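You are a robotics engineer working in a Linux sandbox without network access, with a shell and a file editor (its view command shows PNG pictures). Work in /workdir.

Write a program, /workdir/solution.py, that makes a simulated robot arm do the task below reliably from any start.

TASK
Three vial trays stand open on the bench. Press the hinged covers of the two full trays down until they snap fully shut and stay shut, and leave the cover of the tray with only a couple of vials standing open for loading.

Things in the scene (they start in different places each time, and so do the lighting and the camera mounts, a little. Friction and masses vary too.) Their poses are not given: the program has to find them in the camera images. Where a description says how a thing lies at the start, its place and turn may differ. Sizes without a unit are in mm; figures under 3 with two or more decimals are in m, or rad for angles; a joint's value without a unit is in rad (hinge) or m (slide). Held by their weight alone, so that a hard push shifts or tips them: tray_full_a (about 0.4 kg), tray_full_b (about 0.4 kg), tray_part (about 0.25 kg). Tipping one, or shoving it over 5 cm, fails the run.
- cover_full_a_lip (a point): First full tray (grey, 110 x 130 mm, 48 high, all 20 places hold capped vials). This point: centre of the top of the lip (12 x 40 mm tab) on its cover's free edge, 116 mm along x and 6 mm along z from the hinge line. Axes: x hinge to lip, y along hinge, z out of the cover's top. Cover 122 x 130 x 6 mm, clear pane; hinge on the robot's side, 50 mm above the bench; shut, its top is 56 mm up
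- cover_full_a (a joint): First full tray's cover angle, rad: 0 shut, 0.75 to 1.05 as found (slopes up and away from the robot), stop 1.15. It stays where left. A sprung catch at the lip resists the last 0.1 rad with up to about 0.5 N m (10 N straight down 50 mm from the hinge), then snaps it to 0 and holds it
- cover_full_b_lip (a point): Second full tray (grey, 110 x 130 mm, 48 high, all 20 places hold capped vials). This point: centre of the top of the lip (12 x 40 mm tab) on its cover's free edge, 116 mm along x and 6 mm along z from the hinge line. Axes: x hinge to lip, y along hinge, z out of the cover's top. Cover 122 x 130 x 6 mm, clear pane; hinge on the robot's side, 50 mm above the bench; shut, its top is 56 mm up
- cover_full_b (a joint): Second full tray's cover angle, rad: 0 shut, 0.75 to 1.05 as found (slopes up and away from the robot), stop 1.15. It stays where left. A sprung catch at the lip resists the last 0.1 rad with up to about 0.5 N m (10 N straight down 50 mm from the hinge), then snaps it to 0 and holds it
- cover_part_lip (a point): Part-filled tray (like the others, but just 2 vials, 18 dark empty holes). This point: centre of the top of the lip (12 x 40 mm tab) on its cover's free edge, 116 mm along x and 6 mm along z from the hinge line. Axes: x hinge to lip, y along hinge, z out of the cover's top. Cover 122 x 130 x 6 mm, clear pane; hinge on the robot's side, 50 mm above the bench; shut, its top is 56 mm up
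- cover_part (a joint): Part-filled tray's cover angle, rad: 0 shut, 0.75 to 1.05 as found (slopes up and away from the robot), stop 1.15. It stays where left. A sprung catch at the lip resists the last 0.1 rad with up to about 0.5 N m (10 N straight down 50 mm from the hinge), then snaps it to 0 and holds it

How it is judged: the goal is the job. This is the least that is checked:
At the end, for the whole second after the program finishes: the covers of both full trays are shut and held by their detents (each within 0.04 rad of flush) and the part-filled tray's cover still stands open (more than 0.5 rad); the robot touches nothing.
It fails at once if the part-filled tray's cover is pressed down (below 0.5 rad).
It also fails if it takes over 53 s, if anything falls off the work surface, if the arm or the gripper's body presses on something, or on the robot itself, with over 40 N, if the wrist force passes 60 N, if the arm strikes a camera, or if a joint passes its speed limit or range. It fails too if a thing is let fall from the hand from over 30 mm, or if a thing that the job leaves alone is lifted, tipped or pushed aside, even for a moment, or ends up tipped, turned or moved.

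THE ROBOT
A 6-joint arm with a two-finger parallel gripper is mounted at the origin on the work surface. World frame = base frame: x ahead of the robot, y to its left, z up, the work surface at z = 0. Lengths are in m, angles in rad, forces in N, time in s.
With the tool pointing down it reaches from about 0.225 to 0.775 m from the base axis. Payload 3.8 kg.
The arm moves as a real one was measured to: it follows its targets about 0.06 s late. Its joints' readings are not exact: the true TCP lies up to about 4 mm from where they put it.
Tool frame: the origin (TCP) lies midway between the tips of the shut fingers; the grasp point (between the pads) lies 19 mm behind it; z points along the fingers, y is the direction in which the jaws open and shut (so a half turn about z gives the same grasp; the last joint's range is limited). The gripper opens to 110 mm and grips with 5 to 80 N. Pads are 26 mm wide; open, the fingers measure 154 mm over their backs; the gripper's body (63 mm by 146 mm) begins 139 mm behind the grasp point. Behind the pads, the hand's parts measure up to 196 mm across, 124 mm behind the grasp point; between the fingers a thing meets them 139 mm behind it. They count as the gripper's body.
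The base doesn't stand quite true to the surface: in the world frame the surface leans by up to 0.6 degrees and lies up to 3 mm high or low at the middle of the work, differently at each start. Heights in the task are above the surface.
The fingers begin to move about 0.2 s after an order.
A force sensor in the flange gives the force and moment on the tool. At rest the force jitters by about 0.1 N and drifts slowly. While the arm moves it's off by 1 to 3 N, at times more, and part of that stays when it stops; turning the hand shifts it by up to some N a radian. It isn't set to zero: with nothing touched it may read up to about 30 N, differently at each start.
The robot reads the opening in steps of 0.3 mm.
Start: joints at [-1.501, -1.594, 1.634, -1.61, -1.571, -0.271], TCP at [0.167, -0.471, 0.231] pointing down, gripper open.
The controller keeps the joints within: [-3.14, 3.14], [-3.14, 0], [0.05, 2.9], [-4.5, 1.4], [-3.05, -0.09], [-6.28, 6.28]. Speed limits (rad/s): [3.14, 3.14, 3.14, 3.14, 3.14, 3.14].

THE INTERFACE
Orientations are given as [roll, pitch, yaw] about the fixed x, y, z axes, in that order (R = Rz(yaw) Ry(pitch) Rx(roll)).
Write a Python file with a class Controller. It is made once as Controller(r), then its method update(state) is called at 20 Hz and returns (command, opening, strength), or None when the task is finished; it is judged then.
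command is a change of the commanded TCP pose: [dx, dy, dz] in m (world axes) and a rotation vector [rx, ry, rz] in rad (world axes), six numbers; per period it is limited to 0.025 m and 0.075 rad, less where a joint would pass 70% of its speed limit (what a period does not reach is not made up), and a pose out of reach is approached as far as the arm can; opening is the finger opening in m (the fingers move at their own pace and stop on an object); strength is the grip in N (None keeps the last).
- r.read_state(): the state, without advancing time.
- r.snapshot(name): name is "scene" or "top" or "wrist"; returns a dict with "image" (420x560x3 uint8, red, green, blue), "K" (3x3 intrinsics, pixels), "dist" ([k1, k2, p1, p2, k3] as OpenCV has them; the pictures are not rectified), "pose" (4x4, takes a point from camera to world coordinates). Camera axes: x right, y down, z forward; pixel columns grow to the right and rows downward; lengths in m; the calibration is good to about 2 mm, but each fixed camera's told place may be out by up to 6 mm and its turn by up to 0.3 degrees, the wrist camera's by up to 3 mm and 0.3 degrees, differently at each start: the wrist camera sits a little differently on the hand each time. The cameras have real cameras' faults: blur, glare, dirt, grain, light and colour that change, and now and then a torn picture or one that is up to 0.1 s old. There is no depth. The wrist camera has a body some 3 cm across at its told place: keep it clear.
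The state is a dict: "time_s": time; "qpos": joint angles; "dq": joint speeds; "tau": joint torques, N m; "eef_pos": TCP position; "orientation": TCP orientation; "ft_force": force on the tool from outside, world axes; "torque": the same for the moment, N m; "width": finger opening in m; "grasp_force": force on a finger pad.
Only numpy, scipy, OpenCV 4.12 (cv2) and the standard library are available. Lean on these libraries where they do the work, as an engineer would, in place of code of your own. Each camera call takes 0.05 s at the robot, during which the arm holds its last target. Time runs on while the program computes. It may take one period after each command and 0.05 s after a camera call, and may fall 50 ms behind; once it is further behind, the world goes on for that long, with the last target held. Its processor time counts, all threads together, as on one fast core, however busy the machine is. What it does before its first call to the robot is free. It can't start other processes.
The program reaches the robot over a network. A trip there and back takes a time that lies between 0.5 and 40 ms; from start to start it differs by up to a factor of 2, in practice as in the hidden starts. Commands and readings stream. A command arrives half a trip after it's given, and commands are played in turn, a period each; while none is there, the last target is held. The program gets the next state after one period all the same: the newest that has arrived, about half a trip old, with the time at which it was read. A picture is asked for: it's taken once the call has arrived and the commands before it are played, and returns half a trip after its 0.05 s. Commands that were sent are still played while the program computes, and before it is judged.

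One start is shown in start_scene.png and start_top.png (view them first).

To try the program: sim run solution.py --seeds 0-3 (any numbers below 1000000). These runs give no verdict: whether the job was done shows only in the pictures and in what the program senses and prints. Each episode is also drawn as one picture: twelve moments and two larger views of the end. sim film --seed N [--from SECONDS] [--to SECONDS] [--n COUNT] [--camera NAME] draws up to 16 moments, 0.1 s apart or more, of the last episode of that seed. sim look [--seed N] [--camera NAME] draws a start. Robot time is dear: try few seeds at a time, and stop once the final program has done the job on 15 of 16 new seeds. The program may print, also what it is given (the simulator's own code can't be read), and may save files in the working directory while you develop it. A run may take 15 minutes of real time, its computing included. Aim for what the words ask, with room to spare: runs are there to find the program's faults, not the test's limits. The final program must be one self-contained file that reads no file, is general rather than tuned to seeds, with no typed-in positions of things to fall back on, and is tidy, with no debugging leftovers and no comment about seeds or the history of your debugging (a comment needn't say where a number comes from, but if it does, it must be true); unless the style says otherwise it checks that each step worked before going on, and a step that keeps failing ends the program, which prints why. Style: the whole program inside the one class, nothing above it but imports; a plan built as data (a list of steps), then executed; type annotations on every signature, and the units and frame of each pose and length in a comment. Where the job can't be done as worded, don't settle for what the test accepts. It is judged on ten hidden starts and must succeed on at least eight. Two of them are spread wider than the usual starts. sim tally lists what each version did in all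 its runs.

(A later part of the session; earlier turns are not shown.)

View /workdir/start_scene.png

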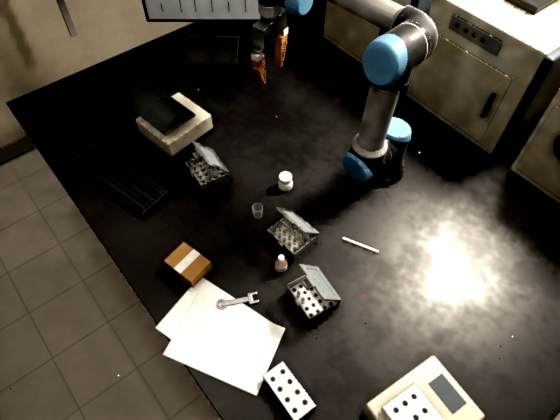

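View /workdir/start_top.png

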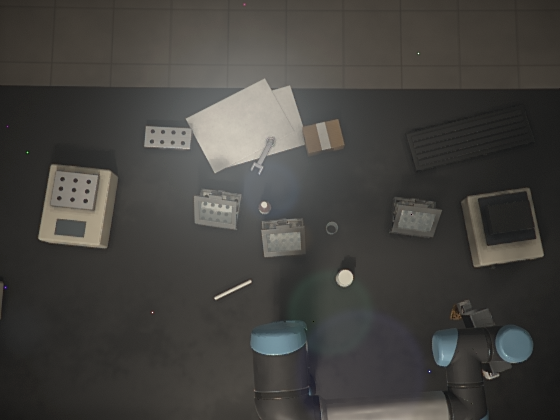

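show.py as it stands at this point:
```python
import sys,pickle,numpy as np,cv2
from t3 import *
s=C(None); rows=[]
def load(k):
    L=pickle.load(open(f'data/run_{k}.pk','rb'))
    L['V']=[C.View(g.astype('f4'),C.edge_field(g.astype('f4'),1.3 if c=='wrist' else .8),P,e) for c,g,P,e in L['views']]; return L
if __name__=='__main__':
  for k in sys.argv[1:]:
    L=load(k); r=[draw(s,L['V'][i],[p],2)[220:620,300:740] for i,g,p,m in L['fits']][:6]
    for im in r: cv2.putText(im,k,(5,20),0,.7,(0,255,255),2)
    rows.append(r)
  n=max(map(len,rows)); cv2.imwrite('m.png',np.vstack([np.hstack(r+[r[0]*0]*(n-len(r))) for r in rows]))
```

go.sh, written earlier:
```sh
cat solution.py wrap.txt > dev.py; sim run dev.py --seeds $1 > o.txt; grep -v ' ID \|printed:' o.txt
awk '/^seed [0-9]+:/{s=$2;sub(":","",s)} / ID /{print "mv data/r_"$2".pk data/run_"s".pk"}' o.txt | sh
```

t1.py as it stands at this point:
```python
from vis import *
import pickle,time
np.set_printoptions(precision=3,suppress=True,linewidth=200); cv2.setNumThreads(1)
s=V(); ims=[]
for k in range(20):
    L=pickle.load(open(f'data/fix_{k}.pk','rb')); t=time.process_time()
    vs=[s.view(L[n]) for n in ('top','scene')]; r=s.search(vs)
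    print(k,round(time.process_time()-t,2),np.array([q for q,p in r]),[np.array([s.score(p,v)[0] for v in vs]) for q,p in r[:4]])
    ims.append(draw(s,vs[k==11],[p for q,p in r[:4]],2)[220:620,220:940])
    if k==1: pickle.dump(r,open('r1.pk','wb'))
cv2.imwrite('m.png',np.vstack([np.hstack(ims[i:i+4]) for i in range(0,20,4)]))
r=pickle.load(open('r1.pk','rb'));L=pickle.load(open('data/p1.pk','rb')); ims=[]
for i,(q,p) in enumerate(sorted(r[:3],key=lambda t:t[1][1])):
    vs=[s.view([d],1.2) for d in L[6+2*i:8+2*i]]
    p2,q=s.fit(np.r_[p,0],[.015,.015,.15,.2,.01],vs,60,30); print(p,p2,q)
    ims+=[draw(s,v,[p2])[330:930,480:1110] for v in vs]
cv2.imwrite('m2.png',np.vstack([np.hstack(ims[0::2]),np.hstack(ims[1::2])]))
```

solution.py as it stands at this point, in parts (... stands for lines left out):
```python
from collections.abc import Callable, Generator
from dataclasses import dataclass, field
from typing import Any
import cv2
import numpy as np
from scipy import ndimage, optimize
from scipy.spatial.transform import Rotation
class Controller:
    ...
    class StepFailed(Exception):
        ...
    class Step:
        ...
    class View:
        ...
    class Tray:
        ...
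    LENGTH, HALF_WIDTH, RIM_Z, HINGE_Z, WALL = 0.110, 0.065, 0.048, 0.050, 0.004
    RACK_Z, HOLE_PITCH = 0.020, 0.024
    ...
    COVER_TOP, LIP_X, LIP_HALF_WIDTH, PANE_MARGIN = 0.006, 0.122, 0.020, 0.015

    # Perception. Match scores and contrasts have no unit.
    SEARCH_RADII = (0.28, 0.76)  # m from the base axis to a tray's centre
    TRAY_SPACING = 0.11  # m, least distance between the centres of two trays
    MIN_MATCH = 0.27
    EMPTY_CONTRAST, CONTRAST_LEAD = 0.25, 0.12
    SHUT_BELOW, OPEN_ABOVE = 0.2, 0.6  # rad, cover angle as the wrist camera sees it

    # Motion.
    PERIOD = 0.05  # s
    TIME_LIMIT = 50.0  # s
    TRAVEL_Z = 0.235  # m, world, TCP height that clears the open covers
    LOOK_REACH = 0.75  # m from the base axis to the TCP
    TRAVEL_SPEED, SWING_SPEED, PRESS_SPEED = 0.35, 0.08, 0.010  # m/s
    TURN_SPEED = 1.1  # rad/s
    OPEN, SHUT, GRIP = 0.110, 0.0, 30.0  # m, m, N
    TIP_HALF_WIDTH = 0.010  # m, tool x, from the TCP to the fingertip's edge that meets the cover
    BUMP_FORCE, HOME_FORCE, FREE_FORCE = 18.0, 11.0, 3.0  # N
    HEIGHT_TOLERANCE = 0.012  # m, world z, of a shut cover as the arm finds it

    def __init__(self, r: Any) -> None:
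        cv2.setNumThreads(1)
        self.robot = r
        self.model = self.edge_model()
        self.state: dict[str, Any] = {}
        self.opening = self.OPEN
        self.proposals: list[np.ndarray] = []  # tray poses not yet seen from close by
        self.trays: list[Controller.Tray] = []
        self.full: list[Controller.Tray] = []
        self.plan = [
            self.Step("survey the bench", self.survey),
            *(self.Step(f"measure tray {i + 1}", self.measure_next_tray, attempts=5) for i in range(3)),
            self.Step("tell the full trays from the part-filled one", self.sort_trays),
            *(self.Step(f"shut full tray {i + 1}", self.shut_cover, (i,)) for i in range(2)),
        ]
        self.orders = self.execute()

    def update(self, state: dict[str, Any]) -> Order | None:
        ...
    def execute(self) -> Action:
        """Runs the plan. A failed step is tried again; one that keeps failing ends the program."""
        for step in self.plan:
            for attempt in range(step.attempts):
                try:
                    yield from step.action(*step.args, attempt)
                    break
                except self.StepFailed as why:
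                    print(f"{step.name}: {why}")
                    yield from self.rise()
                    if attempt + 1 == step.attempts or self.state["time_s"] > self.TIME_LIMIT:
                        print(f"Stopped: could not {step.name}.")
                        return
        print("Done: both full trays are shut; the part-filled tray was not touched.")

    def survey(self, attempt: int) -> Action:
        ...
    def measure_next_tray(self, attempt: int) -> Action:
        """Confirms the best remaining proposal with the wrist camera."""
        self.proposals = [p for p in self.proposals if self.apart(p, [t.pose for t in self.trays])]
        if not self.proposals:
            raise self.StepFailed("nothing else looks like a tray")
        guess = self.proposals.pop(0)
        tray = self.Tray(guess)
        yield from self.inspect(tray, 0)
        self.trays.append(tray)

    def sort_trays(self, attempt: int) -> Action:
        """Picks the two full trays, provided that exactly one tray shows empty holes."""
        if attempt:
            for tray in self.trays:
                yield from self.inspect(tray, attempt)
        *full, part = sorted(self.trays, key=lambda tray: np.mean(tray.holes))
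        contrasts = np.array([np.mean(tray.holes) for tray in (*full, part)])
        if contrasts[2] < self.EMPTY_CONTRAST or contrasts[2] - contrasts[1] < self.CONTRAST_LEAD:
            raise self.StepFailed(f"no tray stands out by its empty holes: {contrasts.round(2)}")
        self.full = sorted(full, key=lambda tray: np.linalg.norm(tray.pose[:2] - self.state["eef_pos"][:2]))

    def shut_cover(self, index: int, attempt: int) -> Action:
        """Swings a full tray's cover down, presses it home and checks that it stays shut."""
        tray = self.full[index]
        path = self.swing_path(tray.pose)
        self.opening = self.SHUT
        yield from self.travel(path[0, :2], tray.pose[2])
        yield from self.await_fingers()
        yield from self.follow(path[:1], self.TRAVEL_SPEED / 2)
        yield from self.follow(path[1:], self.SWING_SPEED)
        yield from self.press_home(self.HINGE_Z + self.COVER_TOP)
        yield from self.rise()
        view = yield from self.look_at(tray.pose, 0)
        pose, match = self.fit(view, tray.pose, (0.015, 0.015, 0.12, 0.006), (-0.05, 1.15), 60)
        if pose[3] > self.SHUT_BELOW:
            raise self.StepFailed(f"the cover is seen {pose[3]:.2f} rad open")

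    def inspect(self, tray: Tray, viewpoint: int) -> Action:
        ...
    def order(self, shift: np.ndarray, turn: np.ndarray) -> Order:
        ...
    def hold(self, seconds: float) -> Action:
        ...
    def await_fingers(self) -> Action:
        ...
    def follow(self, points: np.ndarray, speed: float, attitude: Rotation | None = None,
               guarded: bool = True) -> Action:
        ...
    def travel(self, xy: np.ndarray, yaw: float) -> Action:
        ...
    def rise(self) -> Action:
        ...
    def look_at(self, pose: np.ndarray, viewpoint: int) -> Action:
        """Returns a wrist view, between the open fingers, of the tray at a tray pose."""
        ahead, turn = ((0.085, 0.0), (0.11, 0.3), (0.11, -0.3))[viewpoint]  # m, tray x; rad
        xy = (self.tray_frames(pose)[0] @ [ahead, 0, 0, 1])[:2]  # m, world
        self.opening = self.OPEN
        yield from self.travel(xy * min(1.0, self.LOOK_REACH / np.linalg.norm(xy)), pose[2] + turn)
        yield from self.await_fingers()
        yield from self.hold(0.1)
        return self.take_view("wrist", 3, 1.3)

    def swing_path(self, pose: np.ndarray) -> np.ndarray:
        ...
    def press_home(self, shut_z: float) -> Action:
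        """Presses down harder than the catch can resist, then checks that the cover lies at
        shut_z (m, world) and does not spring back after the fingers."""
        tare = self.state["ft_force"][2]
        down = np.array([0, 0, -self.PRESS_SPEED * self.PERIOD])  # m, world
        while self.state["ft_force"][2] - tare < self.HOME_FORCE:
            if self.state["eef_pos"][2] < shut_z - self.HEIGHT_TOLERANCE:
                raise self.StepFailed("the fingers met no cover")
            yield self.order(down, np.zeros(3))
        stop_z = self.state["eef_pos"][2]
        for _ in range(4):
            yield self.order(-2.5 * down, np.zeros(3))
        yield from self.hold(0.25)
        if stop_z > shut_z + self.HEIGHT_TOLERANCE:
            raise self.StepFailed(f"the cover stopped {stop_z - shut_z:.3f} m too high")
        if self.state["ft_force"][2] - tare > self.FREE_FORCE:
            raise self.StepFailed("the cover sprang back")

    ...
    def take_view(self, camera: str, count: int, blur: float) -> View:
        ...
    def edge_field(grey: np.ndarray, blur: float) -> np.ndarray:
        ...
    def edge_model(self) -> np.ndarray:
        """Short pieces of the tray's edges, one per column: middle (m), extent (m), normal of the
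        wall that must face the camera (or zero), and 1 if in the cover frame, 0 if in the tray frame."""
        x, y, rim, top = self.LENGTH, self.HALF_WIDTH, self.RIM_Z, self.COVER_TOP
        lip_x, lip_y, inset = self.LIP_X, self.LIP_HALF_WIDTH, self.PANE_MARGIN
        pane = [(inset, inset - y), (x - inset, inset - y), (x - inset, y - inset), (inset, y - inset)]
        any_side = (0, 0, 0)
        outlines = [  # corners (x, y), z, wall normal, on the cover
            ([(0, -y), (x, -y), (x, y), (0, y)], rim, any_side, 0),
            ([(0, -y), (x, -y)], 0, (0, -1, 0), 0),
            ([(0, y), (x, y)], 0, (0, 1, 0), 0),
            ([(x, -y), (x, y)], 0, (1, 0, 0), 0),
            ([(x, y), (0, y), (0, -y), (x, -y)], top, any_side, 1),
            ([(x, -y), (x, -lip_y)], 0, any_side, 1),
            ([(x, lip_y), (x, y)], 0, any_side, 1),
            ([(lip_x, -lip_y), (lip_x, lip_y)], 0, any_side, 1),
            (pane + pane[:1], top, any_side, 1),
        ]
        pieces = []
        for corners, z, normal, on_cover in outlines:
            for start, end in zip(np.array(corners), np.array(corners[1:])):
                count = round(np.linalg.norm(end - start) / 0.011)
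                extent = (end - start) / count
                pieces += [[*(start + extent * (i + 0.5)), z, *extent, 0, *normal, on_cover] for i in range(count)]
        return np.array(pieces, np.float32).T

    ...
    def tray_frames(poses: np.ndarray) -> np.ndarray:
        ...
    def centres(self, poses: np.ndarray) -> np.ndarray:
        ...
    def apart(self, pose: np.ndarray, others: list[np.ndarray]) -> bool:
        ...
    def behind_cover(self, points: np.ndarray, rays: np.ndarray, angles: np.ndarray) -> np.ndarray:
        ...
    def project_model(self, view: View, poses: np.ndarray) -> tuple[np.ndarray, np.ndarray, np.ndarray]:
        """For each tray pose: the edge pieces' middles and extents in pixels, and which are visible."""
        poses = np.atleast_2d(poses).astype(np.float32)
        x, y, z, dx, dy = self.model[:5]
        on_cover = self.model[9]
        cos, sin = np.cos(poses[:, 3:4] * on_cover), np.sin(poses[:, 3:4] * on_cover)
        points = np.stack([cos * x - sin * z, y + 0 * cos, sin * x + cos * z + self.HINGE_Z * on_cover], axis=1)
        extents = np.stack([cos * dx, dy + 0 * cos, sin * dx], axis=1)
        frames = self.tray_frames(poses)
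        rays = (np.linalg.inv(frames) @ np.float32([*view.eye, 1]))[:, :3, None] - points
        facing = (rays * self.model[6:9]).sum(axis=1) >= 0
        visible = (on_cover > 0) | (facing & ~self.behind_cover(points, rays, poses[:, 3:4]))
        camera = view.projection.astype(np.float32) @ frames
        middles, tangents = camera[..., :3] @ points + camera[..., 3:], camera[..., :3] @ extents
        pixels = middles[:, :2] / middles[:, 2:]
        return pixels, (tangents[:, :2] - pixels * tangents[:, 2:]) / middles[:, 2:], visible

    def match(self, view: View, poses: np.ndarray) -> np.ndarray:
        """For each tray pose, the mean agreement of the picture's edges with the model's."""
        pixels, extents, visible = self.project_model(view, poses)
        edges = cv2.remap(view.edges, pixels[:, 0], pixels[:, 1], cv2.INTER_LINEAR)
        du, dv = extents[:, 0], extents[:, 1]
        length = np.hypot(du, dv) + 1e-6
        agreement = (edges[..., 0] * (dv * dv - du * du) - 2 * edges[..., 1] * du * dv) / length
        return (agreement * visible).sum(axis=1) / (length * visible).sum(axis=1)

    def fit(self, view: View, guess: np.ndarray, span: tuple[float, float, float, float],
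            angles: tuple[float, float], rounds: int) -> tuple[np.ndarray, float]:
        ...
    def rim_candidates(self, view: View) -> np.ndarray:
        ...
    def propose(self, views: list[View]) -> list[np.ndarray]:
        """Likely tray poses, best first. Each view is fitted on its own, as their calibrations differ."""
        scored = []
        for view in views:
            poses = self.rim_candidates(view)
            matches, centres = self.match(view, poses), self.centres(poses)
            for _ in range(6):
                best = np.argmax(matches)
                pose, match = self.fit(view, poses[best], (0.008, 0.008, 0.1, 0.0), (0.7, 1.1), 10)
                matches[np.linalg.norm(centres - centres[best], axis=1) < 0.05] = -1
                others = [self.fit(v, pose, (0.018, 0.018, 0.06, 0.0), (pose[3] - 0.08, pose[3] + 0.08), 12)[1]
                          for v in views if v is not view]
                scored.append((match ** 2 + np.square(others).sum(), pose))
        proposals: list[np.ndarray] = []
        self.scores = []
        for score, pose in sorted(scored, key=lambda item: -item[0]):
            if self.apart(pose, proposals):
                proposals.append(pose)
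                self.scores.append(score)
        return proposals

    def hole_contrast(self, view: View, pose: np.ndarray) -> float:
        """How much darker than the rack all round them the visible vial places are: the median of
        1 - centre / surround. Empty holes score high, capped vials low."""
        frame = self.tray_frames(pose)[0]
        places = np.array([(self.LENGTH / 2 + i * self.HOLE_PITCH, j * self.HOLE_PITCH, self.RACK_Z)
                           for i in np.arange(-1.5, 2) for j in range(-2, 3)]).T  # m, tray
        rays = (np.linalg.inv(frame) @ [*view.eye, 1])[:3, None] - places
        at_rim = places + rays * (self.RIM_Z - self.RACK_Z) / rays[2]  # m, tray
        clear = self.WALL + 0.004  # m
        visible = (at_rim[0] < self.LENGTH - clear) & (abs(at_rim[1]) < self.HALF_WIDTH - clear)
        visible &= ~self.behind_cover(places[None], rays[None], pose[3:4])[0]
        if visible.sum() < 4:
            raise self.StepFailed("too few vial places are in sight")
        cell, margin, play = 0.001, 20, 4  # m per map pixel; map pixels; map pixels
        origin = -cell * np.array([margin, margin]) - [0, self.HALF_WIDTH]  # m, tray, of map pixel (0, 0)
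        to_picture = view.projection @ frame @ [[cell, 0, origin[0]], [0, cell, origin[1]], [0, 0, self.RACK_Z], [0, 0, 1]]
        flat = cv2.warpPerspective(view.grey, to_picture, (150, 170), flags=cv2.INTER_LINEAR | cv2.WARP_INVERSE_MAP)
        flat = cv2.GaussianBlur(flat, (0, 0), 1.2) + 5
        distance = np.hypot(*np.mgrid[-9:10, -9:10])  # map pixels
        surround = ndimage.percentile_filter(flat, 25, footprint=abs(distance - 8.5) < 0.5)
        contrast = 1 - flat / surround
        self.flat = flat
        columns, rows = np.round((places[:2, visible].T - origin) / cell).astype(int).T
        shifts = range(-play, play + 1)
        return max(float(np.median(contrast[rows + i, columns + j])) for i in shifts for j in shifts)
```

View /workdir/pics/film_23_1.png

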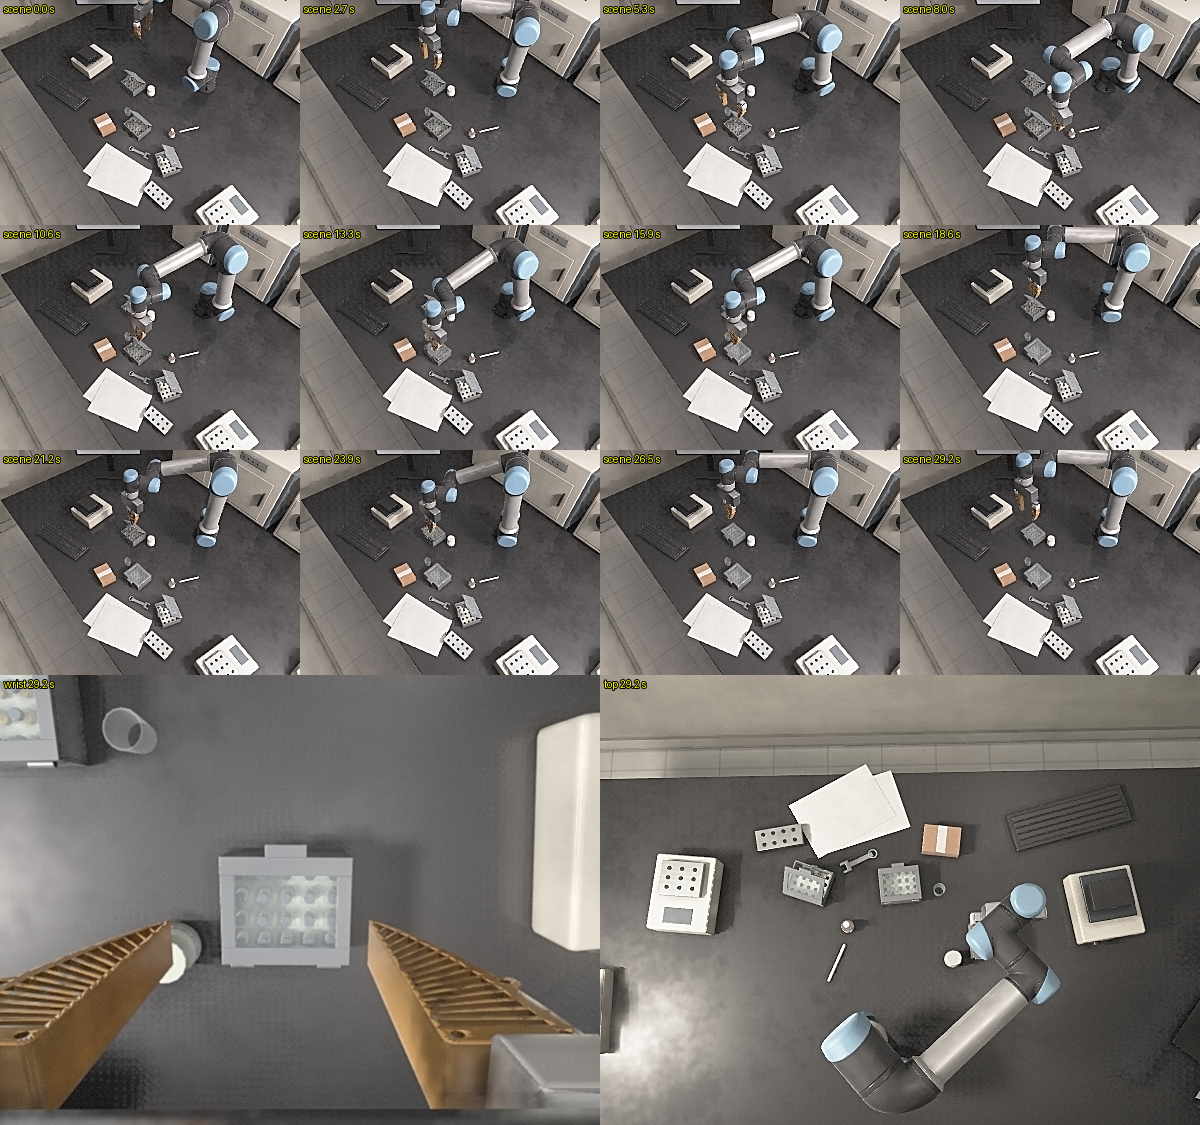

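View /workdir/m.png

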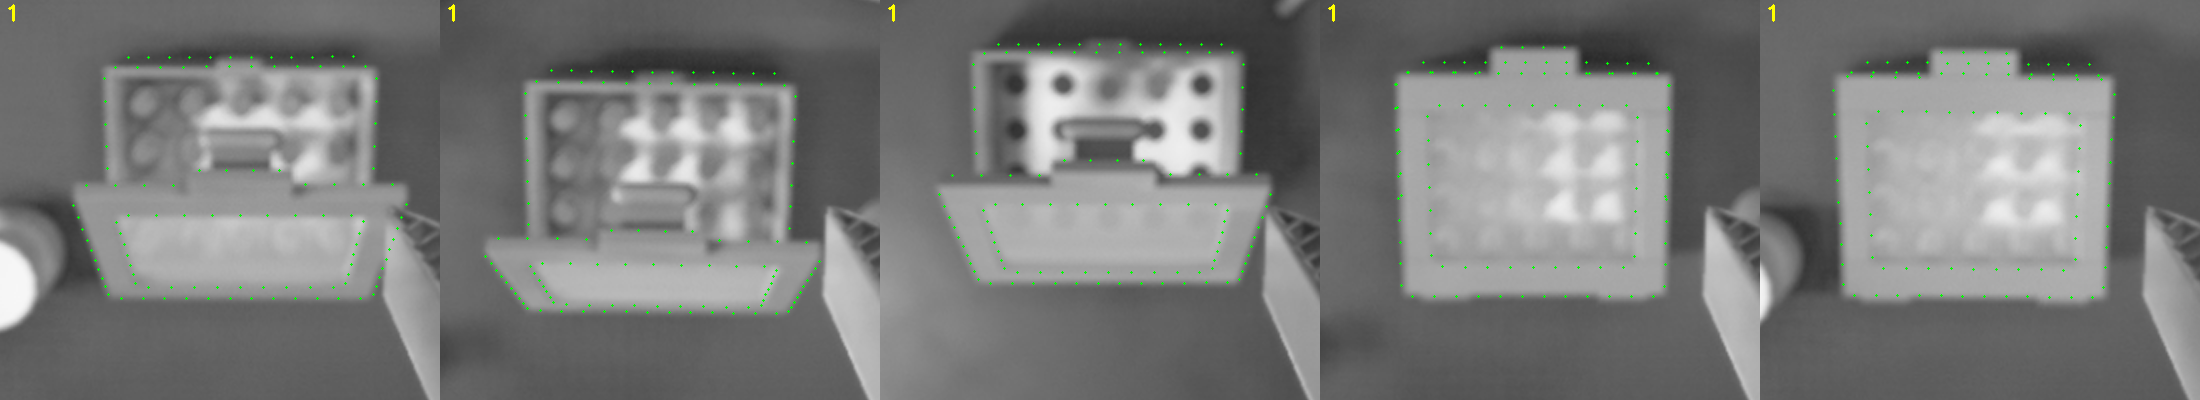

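```bash
cd /workdir; python3 - <<'E'
s=open('solution.py').read()
def rep(a,b):
    global s
    assert s.count(a)==1,a
    s=s.replace(a,b)
rep('''        self.scores = []
        for score, pose in''','''        for _, pose in''')
rep('''                self.scores.append(score)
''','')
rep('''        self.flat = flat
''','')
rep('''        return max(float(np.median(contrast[rows + i, columns + j])) for i in shifts for j in shifts)''',
'''        samples = np.sort([contrast[rows + i, columns + j] for i in shifts for j in shifts], axis=1)
        return float(samples[:, len(rows) // 2:].mean(axis=1).max())''')
rep('''        """How much darker than the rack all round them the visible vial places are: the median of
        1 - centre / surround. Empty holes score high, capped vials low."""''',
'''        """How much darker than the rack all round them (1 - centre / surround) the vial places of
        the tray at a tray pose are. Empty holes score high, capped vials low. Only the darker half
        of the visible places counts, as the cover's hook or a stray vial may fill the others."""''')
rep("((0.085, 0.0), (0.11, 0.3), (0.11, -0.3))","((0.10, 0.0), (0.125, 0.3), (0.08, -0.3))")
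rep('''        guess = self.proposals.pop(0)
        tray = self.Tray(guess)
        yield from self.inspect(tray, 0)
        self.trays.append(tray)
''','''        tray = self.Tray(self.proposals.pop(0))
        try:
            yield from self.inspect(tray, 0)
        except self.StepFailed:
            yield from self.inspect(tray, 1)
        self.trays.append(tray)
''')
rep('''"""Confirms the best remaining proposal with the wrist camera."""''','''"""Confirms the next proposal with the wrist camera, from a second viewpoint if need be."""''')
rep('''        view = yield from self.look_at(tray.pose, 0)
        pose, match = self.fit(view, tray.pose, (0.015, 0.015, 0.12, 0.006), (-0.05, 1.15), 60)
        if pose[3] > self.SHUT_BELOW:
            raise self.StepFailed(f"the cover is seen {pose[3]:.2f} rad open")
''','''        angle = yield from self.cover_angle(tray, attempt)
        if angle > self.SHUT_BELOW:
            raise self.StepFailed(f"the cover is seen {angle:.2f} rad open")

    def check_open(self, attempt: int) -> Action:
        """Checks that the part-filled tray's cover still stands open."""
        angle = yield from self.cover_angle(self.trays[2], attempt)
        if angle < self.OPEN_ABOVE:
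            raise self.StepFailed(f"the cover is seen only {angle:.2f} rad open")

    def cover_angle(self, tray: Tray, viewpoint: int) -> Action:
        """Returns a measured tray's cover angle (rad) as the wrist camera sees it now."""
        view = yield from self.look_at(tray.pose, viewpoint)
        pose, _ = self.fit(view, tray.pose, (0.012, 0.012, 0.1, 0.006), (0.0, 1.15), 60)
        return pose[3]
''')
rep('''        self.trays: list[Controller.Tray] = []
        self.full: list[Controller.Tray] = []
''','''        self.trays: list[Controller.Tray] = []  # once sorted: full, full, part-filled
''')
rep('''        self.full = sorted(full, key=lambda tray: np.linalg.norm(tray.pose[:2] - self.state["eef_pos"][:2]))
''','''        full.sort(key=lambda tray: np.linalg.norm(tray.pose[:2] - self.state["eef_pos"][:2]))
        self.trays = [*full, part]
''')
rep("self.full[index]","self.trays[index]")
rep('''(i,)) for i in range(2)),
''','''(i,)) for i in range(2)),
            self.Step("see the part-filled tray standing open", self.check_open),
''')
rep("the part-filled tray was not touched.","the part-filled tray stands open.")
rep("SHUT_BELOW, OPEN_ABOVE = 0.2, 0.6","SHUT_BELOW, OPEN_ABOVE = 0.3, 0.6")
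rep("0.35, 0.08, 0.010","0.35, 0.08, 0.012")
rep("HEIGHT_TOLERANCE = 0.012  # m, world z, of a shut cover as the arm finds it","MAX_ABOVE, MAX_BELOW = 0.012, 0.018  # m, world z, of the pressing TCP from a shut cover's top")
rep("shut_z - self.HEIGHT_TOLERANCE","shut_z - self.MAX_BELOW")
rep("shut_z + self.HEIGHT_TOLERANCE","shut_z + self.MAX_ABOVE")
rep("TIME_LIMIT = 50.0  # s","LAST_RETRY = 42.0  # s, after which a failed step is not tried again")
rep("self.TIME_LIMIT","self.LAST_RETRY")
open('solution.py','w').write(s)
E
for k in 7 11 9 12 14 0; do sh go.sh $k; done; python3 show.py 7 11 9 12 14 0
```

View /workdir/m.png

```text
seed 7: ran (30.1 s, 0.84 s of it while the program computed)
  peaks (forces smoothed over 0.04 s; joint_speed as a share of its limit): {'wrist_N': 15.48, 'joint_speed': 0.51}
    fit t=3.8 [ 0.507 -0.278  0.     0.923 -0.006] 0.45 d [ 0.006 -0.008  0.028]
       holes 0.109
    fit t=5.7 [ 0.516 -0.031  0.523  1.145  0.004] 0.494 d [ 0.    -0.    -0.003]
       holes 0.045
    fit t=7.5 [ 0.515  0.261 -0.331  0.913  0.005] 0.55 d [ 0.002  0.003 -0.009]
       holes 0.536
    press zmin 0.0529 Fpeak 12.0 Fend -2.2
    fit t=16.8 [ 0.517 -0.03   0.516  0.078  0.001] 0.412 d [ 0.001  0.001 -0.007]
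    press zmin 0.0504 Fpeak 12.4 Fend -3.8
    fit t=25.8 [ 0.507 -0.278 -0.002  0.011 -0.004] 0.445 d [ 0.001  0.    -0.002]
    fit t=28.6 [ 0.514  0.262 -0.333  0.91   0.005] 0.556 d [-0.001  0.    -0.002]
    Done: both full trays are shut; the part-filled tray stands open.
seed 7 drawn, picture: /workdir/pics/film_24_7.png
1 run
seed 11: ran (29.7 s, 0.4 s of it while the program computed)
  peaks (forces smoothed over 0.04 s; joint_speed as a share of its limit): {'wrist_N': 16.92, 'joint_speed': 0.41}
    fit t=3.0 [ 0.443 -0.351 -0.808  0.835 -0.006] 0.512 d [-0.003 -0.001  0.005]
       holes 0.036
    fit t=5.1 [ 0.508 -0.089  0.035  0.98  -0.005] 0.494 d [-0.     0.001 -0.034]
       holes 0.520
    fit t=7.2 [ 0.377  0.289 -0.642  0.875 -0.005] 0.468 d [0.001 0.002 0.008]
       holes 0.099
    press zmin 0.0473 Fpeak 15.0 Fend -3.4
    fit t=15.6 [ 0.378  0.288 -0.629  0.055 -0.006] 0.424 d [ 0.    -0.001  0.013]
    press zmin 0.0494 Fpeak 13.9 Fend -2.4
    fit t=26.0 [ 0.443 -0.351 -0.802  0.063 -0.006] 0.476 d [-0.    -0.     0.006]
    fit t=28.2 [ 0.509 -0.089  0.035  0.976 -0.003] 0.484 d [ 0. -0. -0.]
    Done: both full trays are shut; the part-filled tray stands open.
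seed 11 drawn, picture: /workdir/pics/film_25_11.png
1 run
seed 9: ran (31.66 s, 0.47 s of it while the program computed)
  peaks (forces smoothed over 0.04 s; joint_speed as a share of its limit): {'wrist_N': 15.88, 'joint_speed': 0.52}
    fit t=3.6 [ 0.436 -0.302  0.333  1.035  0.004] 0.542 d [-0.005 -0.005  0.005]
       holes 0.116
    fit t=5.1 [ 0.537 -0.06  -0.319  0.987 -0.003] 0.53 d [-0.005 -0.005  0.008]
       holes 0.068
    fit t=7.5 [ 0.543  0.377 -0.419  1.136 -0.002] 0.497 d [-0.007 -0.003  0.002]
       holes 0.398
    press zmin 0.0496 Fpeak 13.4 Fend -3.3
    fit t=17.3 [ 0.537 -0.06  -0.327  0.04  -0.006] 0.472 d [ 0.001 -0.    -0.008]
    press zmin 0.0512 Fpeak 12.9 Fend -2.0
    fit t=26.8 [ 0.436 -0.302  0.327  0.079 -0.001] 0.396 d [-0.     0.    -0.006]
    fit t=30.1 [ 0.543  0.377 -0.42   1.15  -0.004] 0.505 d [-0.    -0.    -0.001]
    Done: both full trays are shut; the part-filled tray stands open.
seed 9 drawn, picture: /workdir/pics/film_26_9.png
1 run
seed 12: ran (32.09 s, 0.41 s of it while the program computed)
  peaks (forces smoothed over 0.04 s; joint_speed as a share of its limit): {'wrist_N': 15.79, 'joint_speed': 0.32}
    fit t=3.5 [ 0.495 -0.208  0.102  0.84   0.004] 0.511 d [ 0.    -0.007  0.01 ]
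       holes 0.062
    fit t=4.8 [ 0.44  -0.025 -0.109  0.872  0.006] 0.514 d [-0.     0.001 -0.011]
       holes 0.111
    fit t=7.7 [ 0.371  0.41   0.586  0.894 -0.001] 0.55 d [-0.003 -0.004 -0.001]
       holes 0.598
    press zmin 0.0524 Fpeak 14.2 Fend -2.3
    fit t=18.2 [ 0.442 -0.024 -0.118  0.069  0.005] 0.424 d [ 0.001  0.001 -0.009]
    press zmin 0.0535 Fpeak 12.3 Fend -2.9
    fit t=27.0 [ 0.495 -0.208  0.098  0.065  0.006] 0.428 d [ 0.    -0.    -0.004]
    fit t=30.6 [ 0.372  0.41   0.589  0.898 -0.   ] 0.542 d [0.001 0.    0.003]
    Done: both full trays are shut; the part-filled tray stands open.
seed 12 drawn, picture: /workdir/pics/film_27_12.png
1 run
seed 14: ran (29.57 s, 0.43 s of it while the program computed)
  peaks (forces smoothed over 0.04 s; joint_speed as a share of its limit): {'wrist_N': 14.73, 'joint_speed': 0.39}
    fit t=3.7 [ 0.371 -0.203  0.408  0.915 -0.   ] 0.525 d [-0.003 -0.009 -0.025]
       holes 0.106
    fit t=5.4 [0.543 0.043 0.006 0.875 0.   ] 0.476 d [ 0.004 -0.006 -0.004]
       holes 0.077
    fit t=6.9 [ 0.602  0.27  -0.414  0.826 -0.005] 0.416 d [ 0.    -0.007 -0.   ]
       holes 0.502
    press zmin 0.0512 Fpeak 13.2 Fend -2.7
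    fit t=16.0 [ 0.544  0.044 -0.009  0.068 -0.001] 0.433 d [ 0.001  0.001 -0.015]
    press zmin 0.0519 Fpeak 12.2 Fend -2.8
    fit t=25.4 [ 0.371 -0.204  0.406  0.053  0.003] 0.515 d [ 0.    -0.    -0.002]
    fit t=28.0 [ 0.601  0.269 -0.412  1.147 -0.006] 0.473 d [-0.001 -0.001  0.003]
    Done: both full trays are shut; the part-filled tray stands open.
seed 14 drawn, picture: /workdir/pics/film_28_14.png
1 run
seed 0: ran (45.03 s, 0.78 s of it while the program computed)
  peaks (forces smoothed over 0.04 s; joint_speed as a share of its limit): {'wrist_N': 15.12, 'joint_speed': 0.32}
    fit t=3.5 [ 0.542 -0.302 -0.685  0.789  0.006] 0.421 d [ 0.011 -0.002 -0.01 ]
       holes 0.050
    fit t=5.5 [ 0.468 -0.028 -0.324  0.99   0.006] 0.455 d [ 0.011 -0.001  0.032]
       holes 0.029
    fit t=7.1 [ 0.436  0.223 -0.442  1.149  0.006] 0.423 d [-0.005 -0.002  0.011]
       holes 0.260
    press zmin 0.0536 Fpeak 13.7 Fend -3.0
    fit t=16.4 [ 0.47  -0.027 -0.334  1.148  0.006] 0.351 d [ 0.002  0.001 -0.01 ]
    shut full tray 1: the cover is seen 1.15 rad open
    press zmin 0.0540 Fpeak 13.3 Fend -0.9
    fit t=25.1 [ 0.469 -0.026 -0.328  1.104 -0.   ] 0.342 d [ 0.001  0.002 -0.004]
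    shut full tray 1: the cover is seen 1.10 rad open
    press zmin 0.0540 Fpeak 13.6 Fend -1.0
    fit t=33.8 [ 0.47  -0.027 -0.326  0.003  0.006] 0.336 d [ 0.001  0.001 -0.002]
    press zmin 0.0516 Fpeak 13.3 Fend -2.7
    fit t=43.4 [ 0.545 -0.302 -0.693  1.149  0.006] 0.34 d [ 0.002  0.    -0.009]
    shut full tray 2: the cover is seen 1.15 rad open
    Stopped: could not shut full tray 2.
seed 0 drawn, picture: /workdir/pics/film_29_0.png
1 run
```

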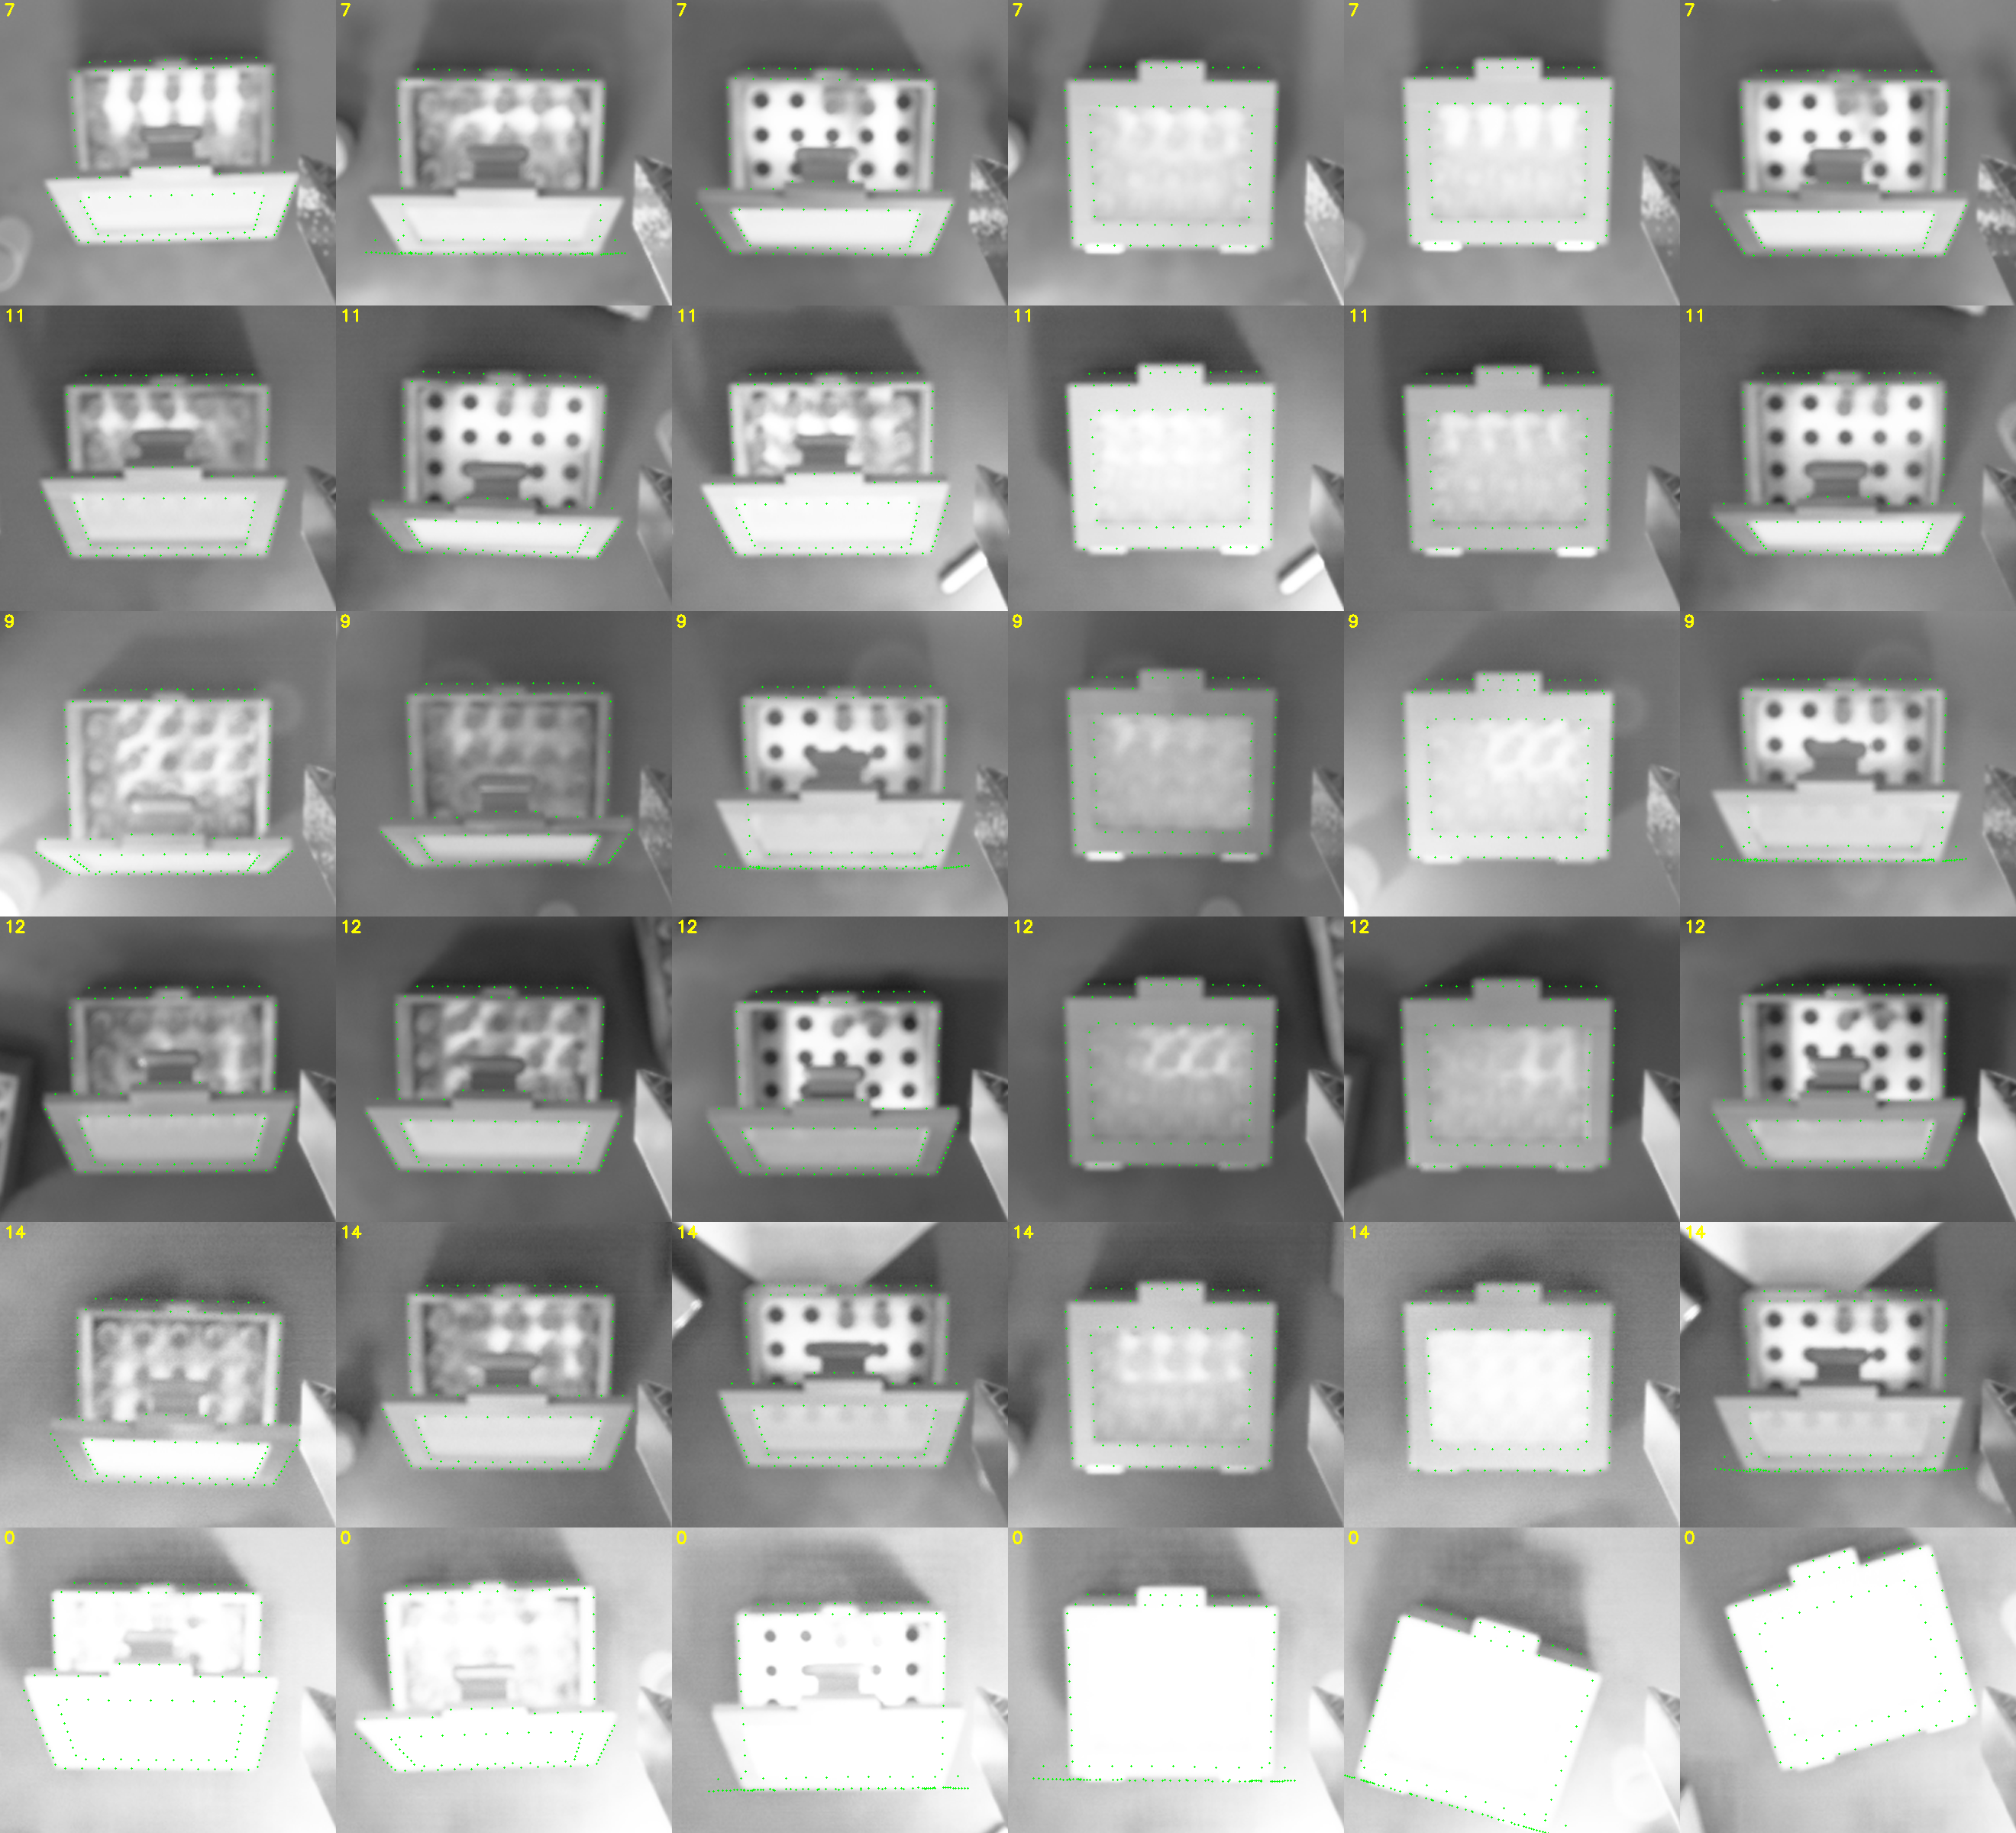

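```bash
cd /workdir; python3 - <<'E'
s=open('solution.py').read()
def rep(a,b):
    global s
    assert s.count(a)==1,a
    s=s.replace(a,b)
rep('''        """For each tray pose: the edge pieces' middles and extents in pixels, and which are visible."""''',
'''        """For each tray pose: the edge pieces' middles and extents in pixels, and their weights.
        Hidden pieces weigh nothing, and a cover seen edge-on little, as all its edges coincide."""''')
rep('''        visible = (on_cover > 0) | (facing & ~self.behind_cover(points, rays, poses[:, 3:4]))
''','''        face_on = abs(cos * rays[:, 2] - sin * rays[:, 0]) / np.linalg.norm(rays, axis=1)
        weights = np.where(on_cover > 0, np.clip(face_on / 0.15, 0.25, 1),
                           facing & ~self.behind_cover(points, rays, poses[:, 3:4]))
''')
rep("/ middles[:, 2:], visible","/ middles[:, 2:], weights")
rep("pixels, extents, visible = self","pixels, extents, weights = self")
rep("(agreement * visible).sum(axis=1) / (length * visible).sum(axis=1)","(agreement * weights).sum(axis=1) / (length * (weights > 0)).sum(axis=1)")
rep("([(lip_x, -lip_y), (lip_x, lip_y)], 0, any_side, 1)","([(x, -lip_y), (lip_x, -lip_y), (lip_x, lip_y), (x, lip_y)], 0, any_side, 1)")
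open('solution.py','w').write(s)
E
cat > t4.py <<'E'
from show import *
for k in [1,7,11,9,12,14,0]:
    L=load(k); print('seed',k)
    for n,(i,g,p,m) in enumerate(L['fits']):
        if n<3:
            q,mm=s.fit(L['V'][i],g,(.025,.025,.2,.006),(.7,1.15),60); print('  ',q,round(mm,3),'was',p[3].round(2),'holes %.3f'%s.hole_contrast(L['V'][i],q))
        else:
            q,mm=s.fit(L['V'][i],g,(.012,.012,.1,.006),(0,1.15),60); print('  ',q,round(mm,3),'was',p[3].round(2),'| shut %.3f open %.3f'%tuple(s.fit(L['V'][i],g,(.012,.012,.1,.006),a,60)[1] for a in [(0,.1),(.5,1.15)]))
for k in range(20):
    s=C(R(pickle.load(open(f'data/fix_{k}.pk','rb'))))
    vs=[s.take_view(n,4,.8) for n in ('top','scene')]; r=s.propose(vs); h=[];sc=[]
    for j,p in enumerate(r[:4]):
        f=[s.fit(v,p,(.02,.02,.06,0),(p[3]-.1,p[3]+.1),20) for v in vs]; sc.append(np.hypot(f[0][1],f[1][1])/1.414)
        if j<3:
          try: h.append(s.hole_contrast(vs[1],f[1][0]))
          except C.StepFailed: h.append(np.nan)
    o=np.argsort([p[1] for p in r[:3]]); print(k,np.array(sc),np.array(h)[o],np.array(r[:3])[o,1])
E
OMP_NUM_THREADS=1 python3 t4.py
```

```text
seed 1
   [ 0.342 -0.3    0.058  0.843  0.003] 0.501 was 0.84 holes 0.038
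   [ 0.525 -0.016  0.079  0.979  0.001] 0.528 was 0.98 holes 0.110
   [ 0.541  0.3   -0.339  0.876 -0.002] 0.459 was 0.88 holes 0.518
   [ 0.525 -0.015  0.078  0.028 -0.001] 0.438 was -0.04 | shut 0.438 open 0.313
   [ 0.342 -0.299  0.044  0.096 -0.001] 0.436 was 0.1 | shut 0.435 open 0.332
seed 7
   [ 0.507 -0.278 -0.     0.924 -0.006] 0.448 was 0.92 holes 0.109
   [ 0.515 -0.031  0.516  0.939  0.005] 0.467 was 1.14 holes 0.048
   [ 0.515  0.261 -0.331  0.913  0.005] 0.545 was 0.91 holes 0.538
   [ 0.517 -0.03   0.512  0.079  0.001] 0.418 was 0.08 | shut 0.418 open 0.298
   [ 0.507 -0.278  0.001  0.016 -0.004] 0.449 was 0.01 | shut 0.449 open 0.298
   [ 0.515  0.261 -0.331  0.919  0.004] 0.551 was 0.91 | shut 0.326 open 0.551
seed 11
   [ 0.443 -0.351 -0.812  0.837 -0.006] 0.513 was 0.84 holes 0.038
   [ 0.508 -0.089  0.035  0.981 -0.005] 0.489 was 0.98 holes 0.520
   [ 0.377  0.289 -0.641  0.874 -0.005] 0.469 was 0.87 holes 0.099
   [ 0.378  0.288 -0.63   0.063 -0.006] 0.429 was 0.05 | shut 0.429 open 0.328
   [ 0.443 -0.351 -0.803  0.069 -0.006] 0.48 was 0.06 | shut 0.480 open 0.333
   [ 0.509 -0.089  0.036  0.977 -0.003] 0.479 was 0.98 | shut 0.297 open 0.479
seed 9
   [ 0.436 -0.302  0.332  1.027  0.005] 0.488 was 1.04 holes 0.117
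   [ 0.537 -0.06  -0.32   0.987 -0.003] 0.525 was 0.99 holes 0.068
   [ 0.544  0.378 -0.422  0.885 -0.006] 0.464 was 1.14 holes 0.412
   [ 0.538 -0.06  -0.326  0.05  -0.005] 0.476 was 0.04 | shut 0.477 open 0.308
   [ 0.436 -0.302  0.326  0.08  -0.001] 0.402 was 0.08 | shut 0.402 open 0.309
   [ 0.543  0.378 -0.421  0.885 -0.006] 0.456 was 1.15 | shut 0.291 open 0.456
seed 12
   [ 0.495 -0.208  0.104  0.839  0.004] 0.507 was 0.84 holes 0.063
   [ 0.441 -0.025 -0.109  0.874  0.006] 0.51 was 0.87 holes 0.112
   [ 0.371  0.41   0.587  0.894 -0.001] 0.544 was 0.89 holes 0.597
   [ 0.441 -0.024 -0.114  0.042  0.006] 0.43 was 0.07 | shut 0.429 open 0.304
   [ 0.495 -0.208  0.1    0.074  0.006] 0.433 was 0.06 | shut 0.433 open 0.291
   [ 0.372  0.41   0.589  0.898 -0.   ] 0.539 was 0.9 | shut 0.312 open 0.539
seed 14
   [ 0.371 -0.203  0.409  0.914 -0.   ] 0.524 was 0.91 holes 0.105
   [0.543 0.043 0.006 0.874 0.001] 0.471 was 0.88 holes 0.076
   [ 0.602  0.27  -0.415  0.864 -0.006] 0.414 was 0.83 holes 0.442
   [ 0.544  0.044 -0.007  0.072 -0.001] 0.439 was 0.07 | shut 0.439 open 0.309
   [ 0.371 -0.204  0.406  0.047  0.003] 0.518 was 0.05 | shut 0.518 open 0.308
   [ 0.602  0.27  -0.415  0.861 -0.006] 0.43 was 1.15 | shut 0.285 open 0.431
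seed 0
   [ 0.542 -0.302 -0.685  0.79   0.006] 0.419 was 0.79 holes 0.051
   [ 0.468 -0.028 -0.326  0.989  0.006] 0.452 was 0.99 holes 0.030
   [ 0.436  0.223 -0.441  0.837  0.006] 0.397 was 1.15 holes 0.304
   [ 0.469 -0.028 -0.325  0.001  0.006] 0.34 was 1.15 | shut 0.340 open 0.255
   [ 0.47  -0.029 -0.325  0.058  0.006] 0.339 was 1.1 | shut 0.339 open 0.268
   [ 0.47  -0.027 -0.328  0.011  0.006] 0.342 was 0.0 | shut 0.342 open 0.251
   [ 0.543 -0.302 -0.684  0.009  0.006] 0.327 was 1.15 | shut 0.327 open 0.235
0 [0.473 0.419 0.416 0.261] [0.1   0.093 0.667] [-0.298 -0.028  0.226]
1 [0.474 0.438 0.404 0.235] [0.065 0.176 0.649] [-0.288 -0.013  0.31 ]
2 [0.471 0.466 0.443 0.237] [0.753   nan 0.127] [-0.326 -0.037  0.366]
3 [0.454 0.446 0.414 0.169] [0.051 0.109 0.819] [-0.264 -0.056  0.206]
4 [0.439 0.437 0.439 0.247] [0.718 0.116 0.293] [-0.217 -0.016  0.261]
5 [0.443 0.444 0.436 0.23 ] [0.111 0.797 0.338] [-0.329  0.02   0.37 ]
6 [0.438 0.426 0.423 0.243] [0.149 0.728 0.175] [-0.339 -0.065  0.23 ]
7 [0.389 0.389 0.377 0.222] [0.164 0.002 0.706] [-0.278 -0.031  0.259]
8 [0.444 0.443 0.426 0.257] [0.138 0.635 0.187] [-0.397  0.051  0.252]
9 [0.393 0.391 0.369 0.233] [0.022 0.099 0.816] [-0.297 -0.049  0.38 ]
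10 [0.478 0.454 0.441 0.259] [0.217 0.106 0.793] [-0.308  0.046  0.336]
11 [0.368 0.36  0.359 0.248] [0.158 0.84  0.319] [-0.35  -0.089  0.287]
12 [0.492 0.473 0.469 0.229] [0.021 0.058 0.644] [-0.208 -0.026  0.411]
13 [0.462 0.436 0.401 0.175] [0.338 0.072 0.772] [-0.209 -0.029  0.325]
14 [0.412 0.412 0.339 0.26 ] [0.021 0.202 0.774] [-0.197  0.051  0.276]
15 [0.457 0.445 0.441 0.208] [0.102 0.549 0.334] [-0.191  0.006  0.293]
16 [0.474 0.429 0.424 0.182] [0.029 0.088 0.498] [-0.326 -0.028  0.361]
17 [0.478 0.477 0.434 0.249] [0.335 0.726 0.279] [-0.362 -0.029  0.251]
18 [0.452 0.389 0.369 0.258] [0.029 0.8   0.263] [-0.247  0.03   0.309]
19 [0.455 0.456 0.454 0.241] [0.348 0.205 0.816] [-0.361  0.045  0.372]
```

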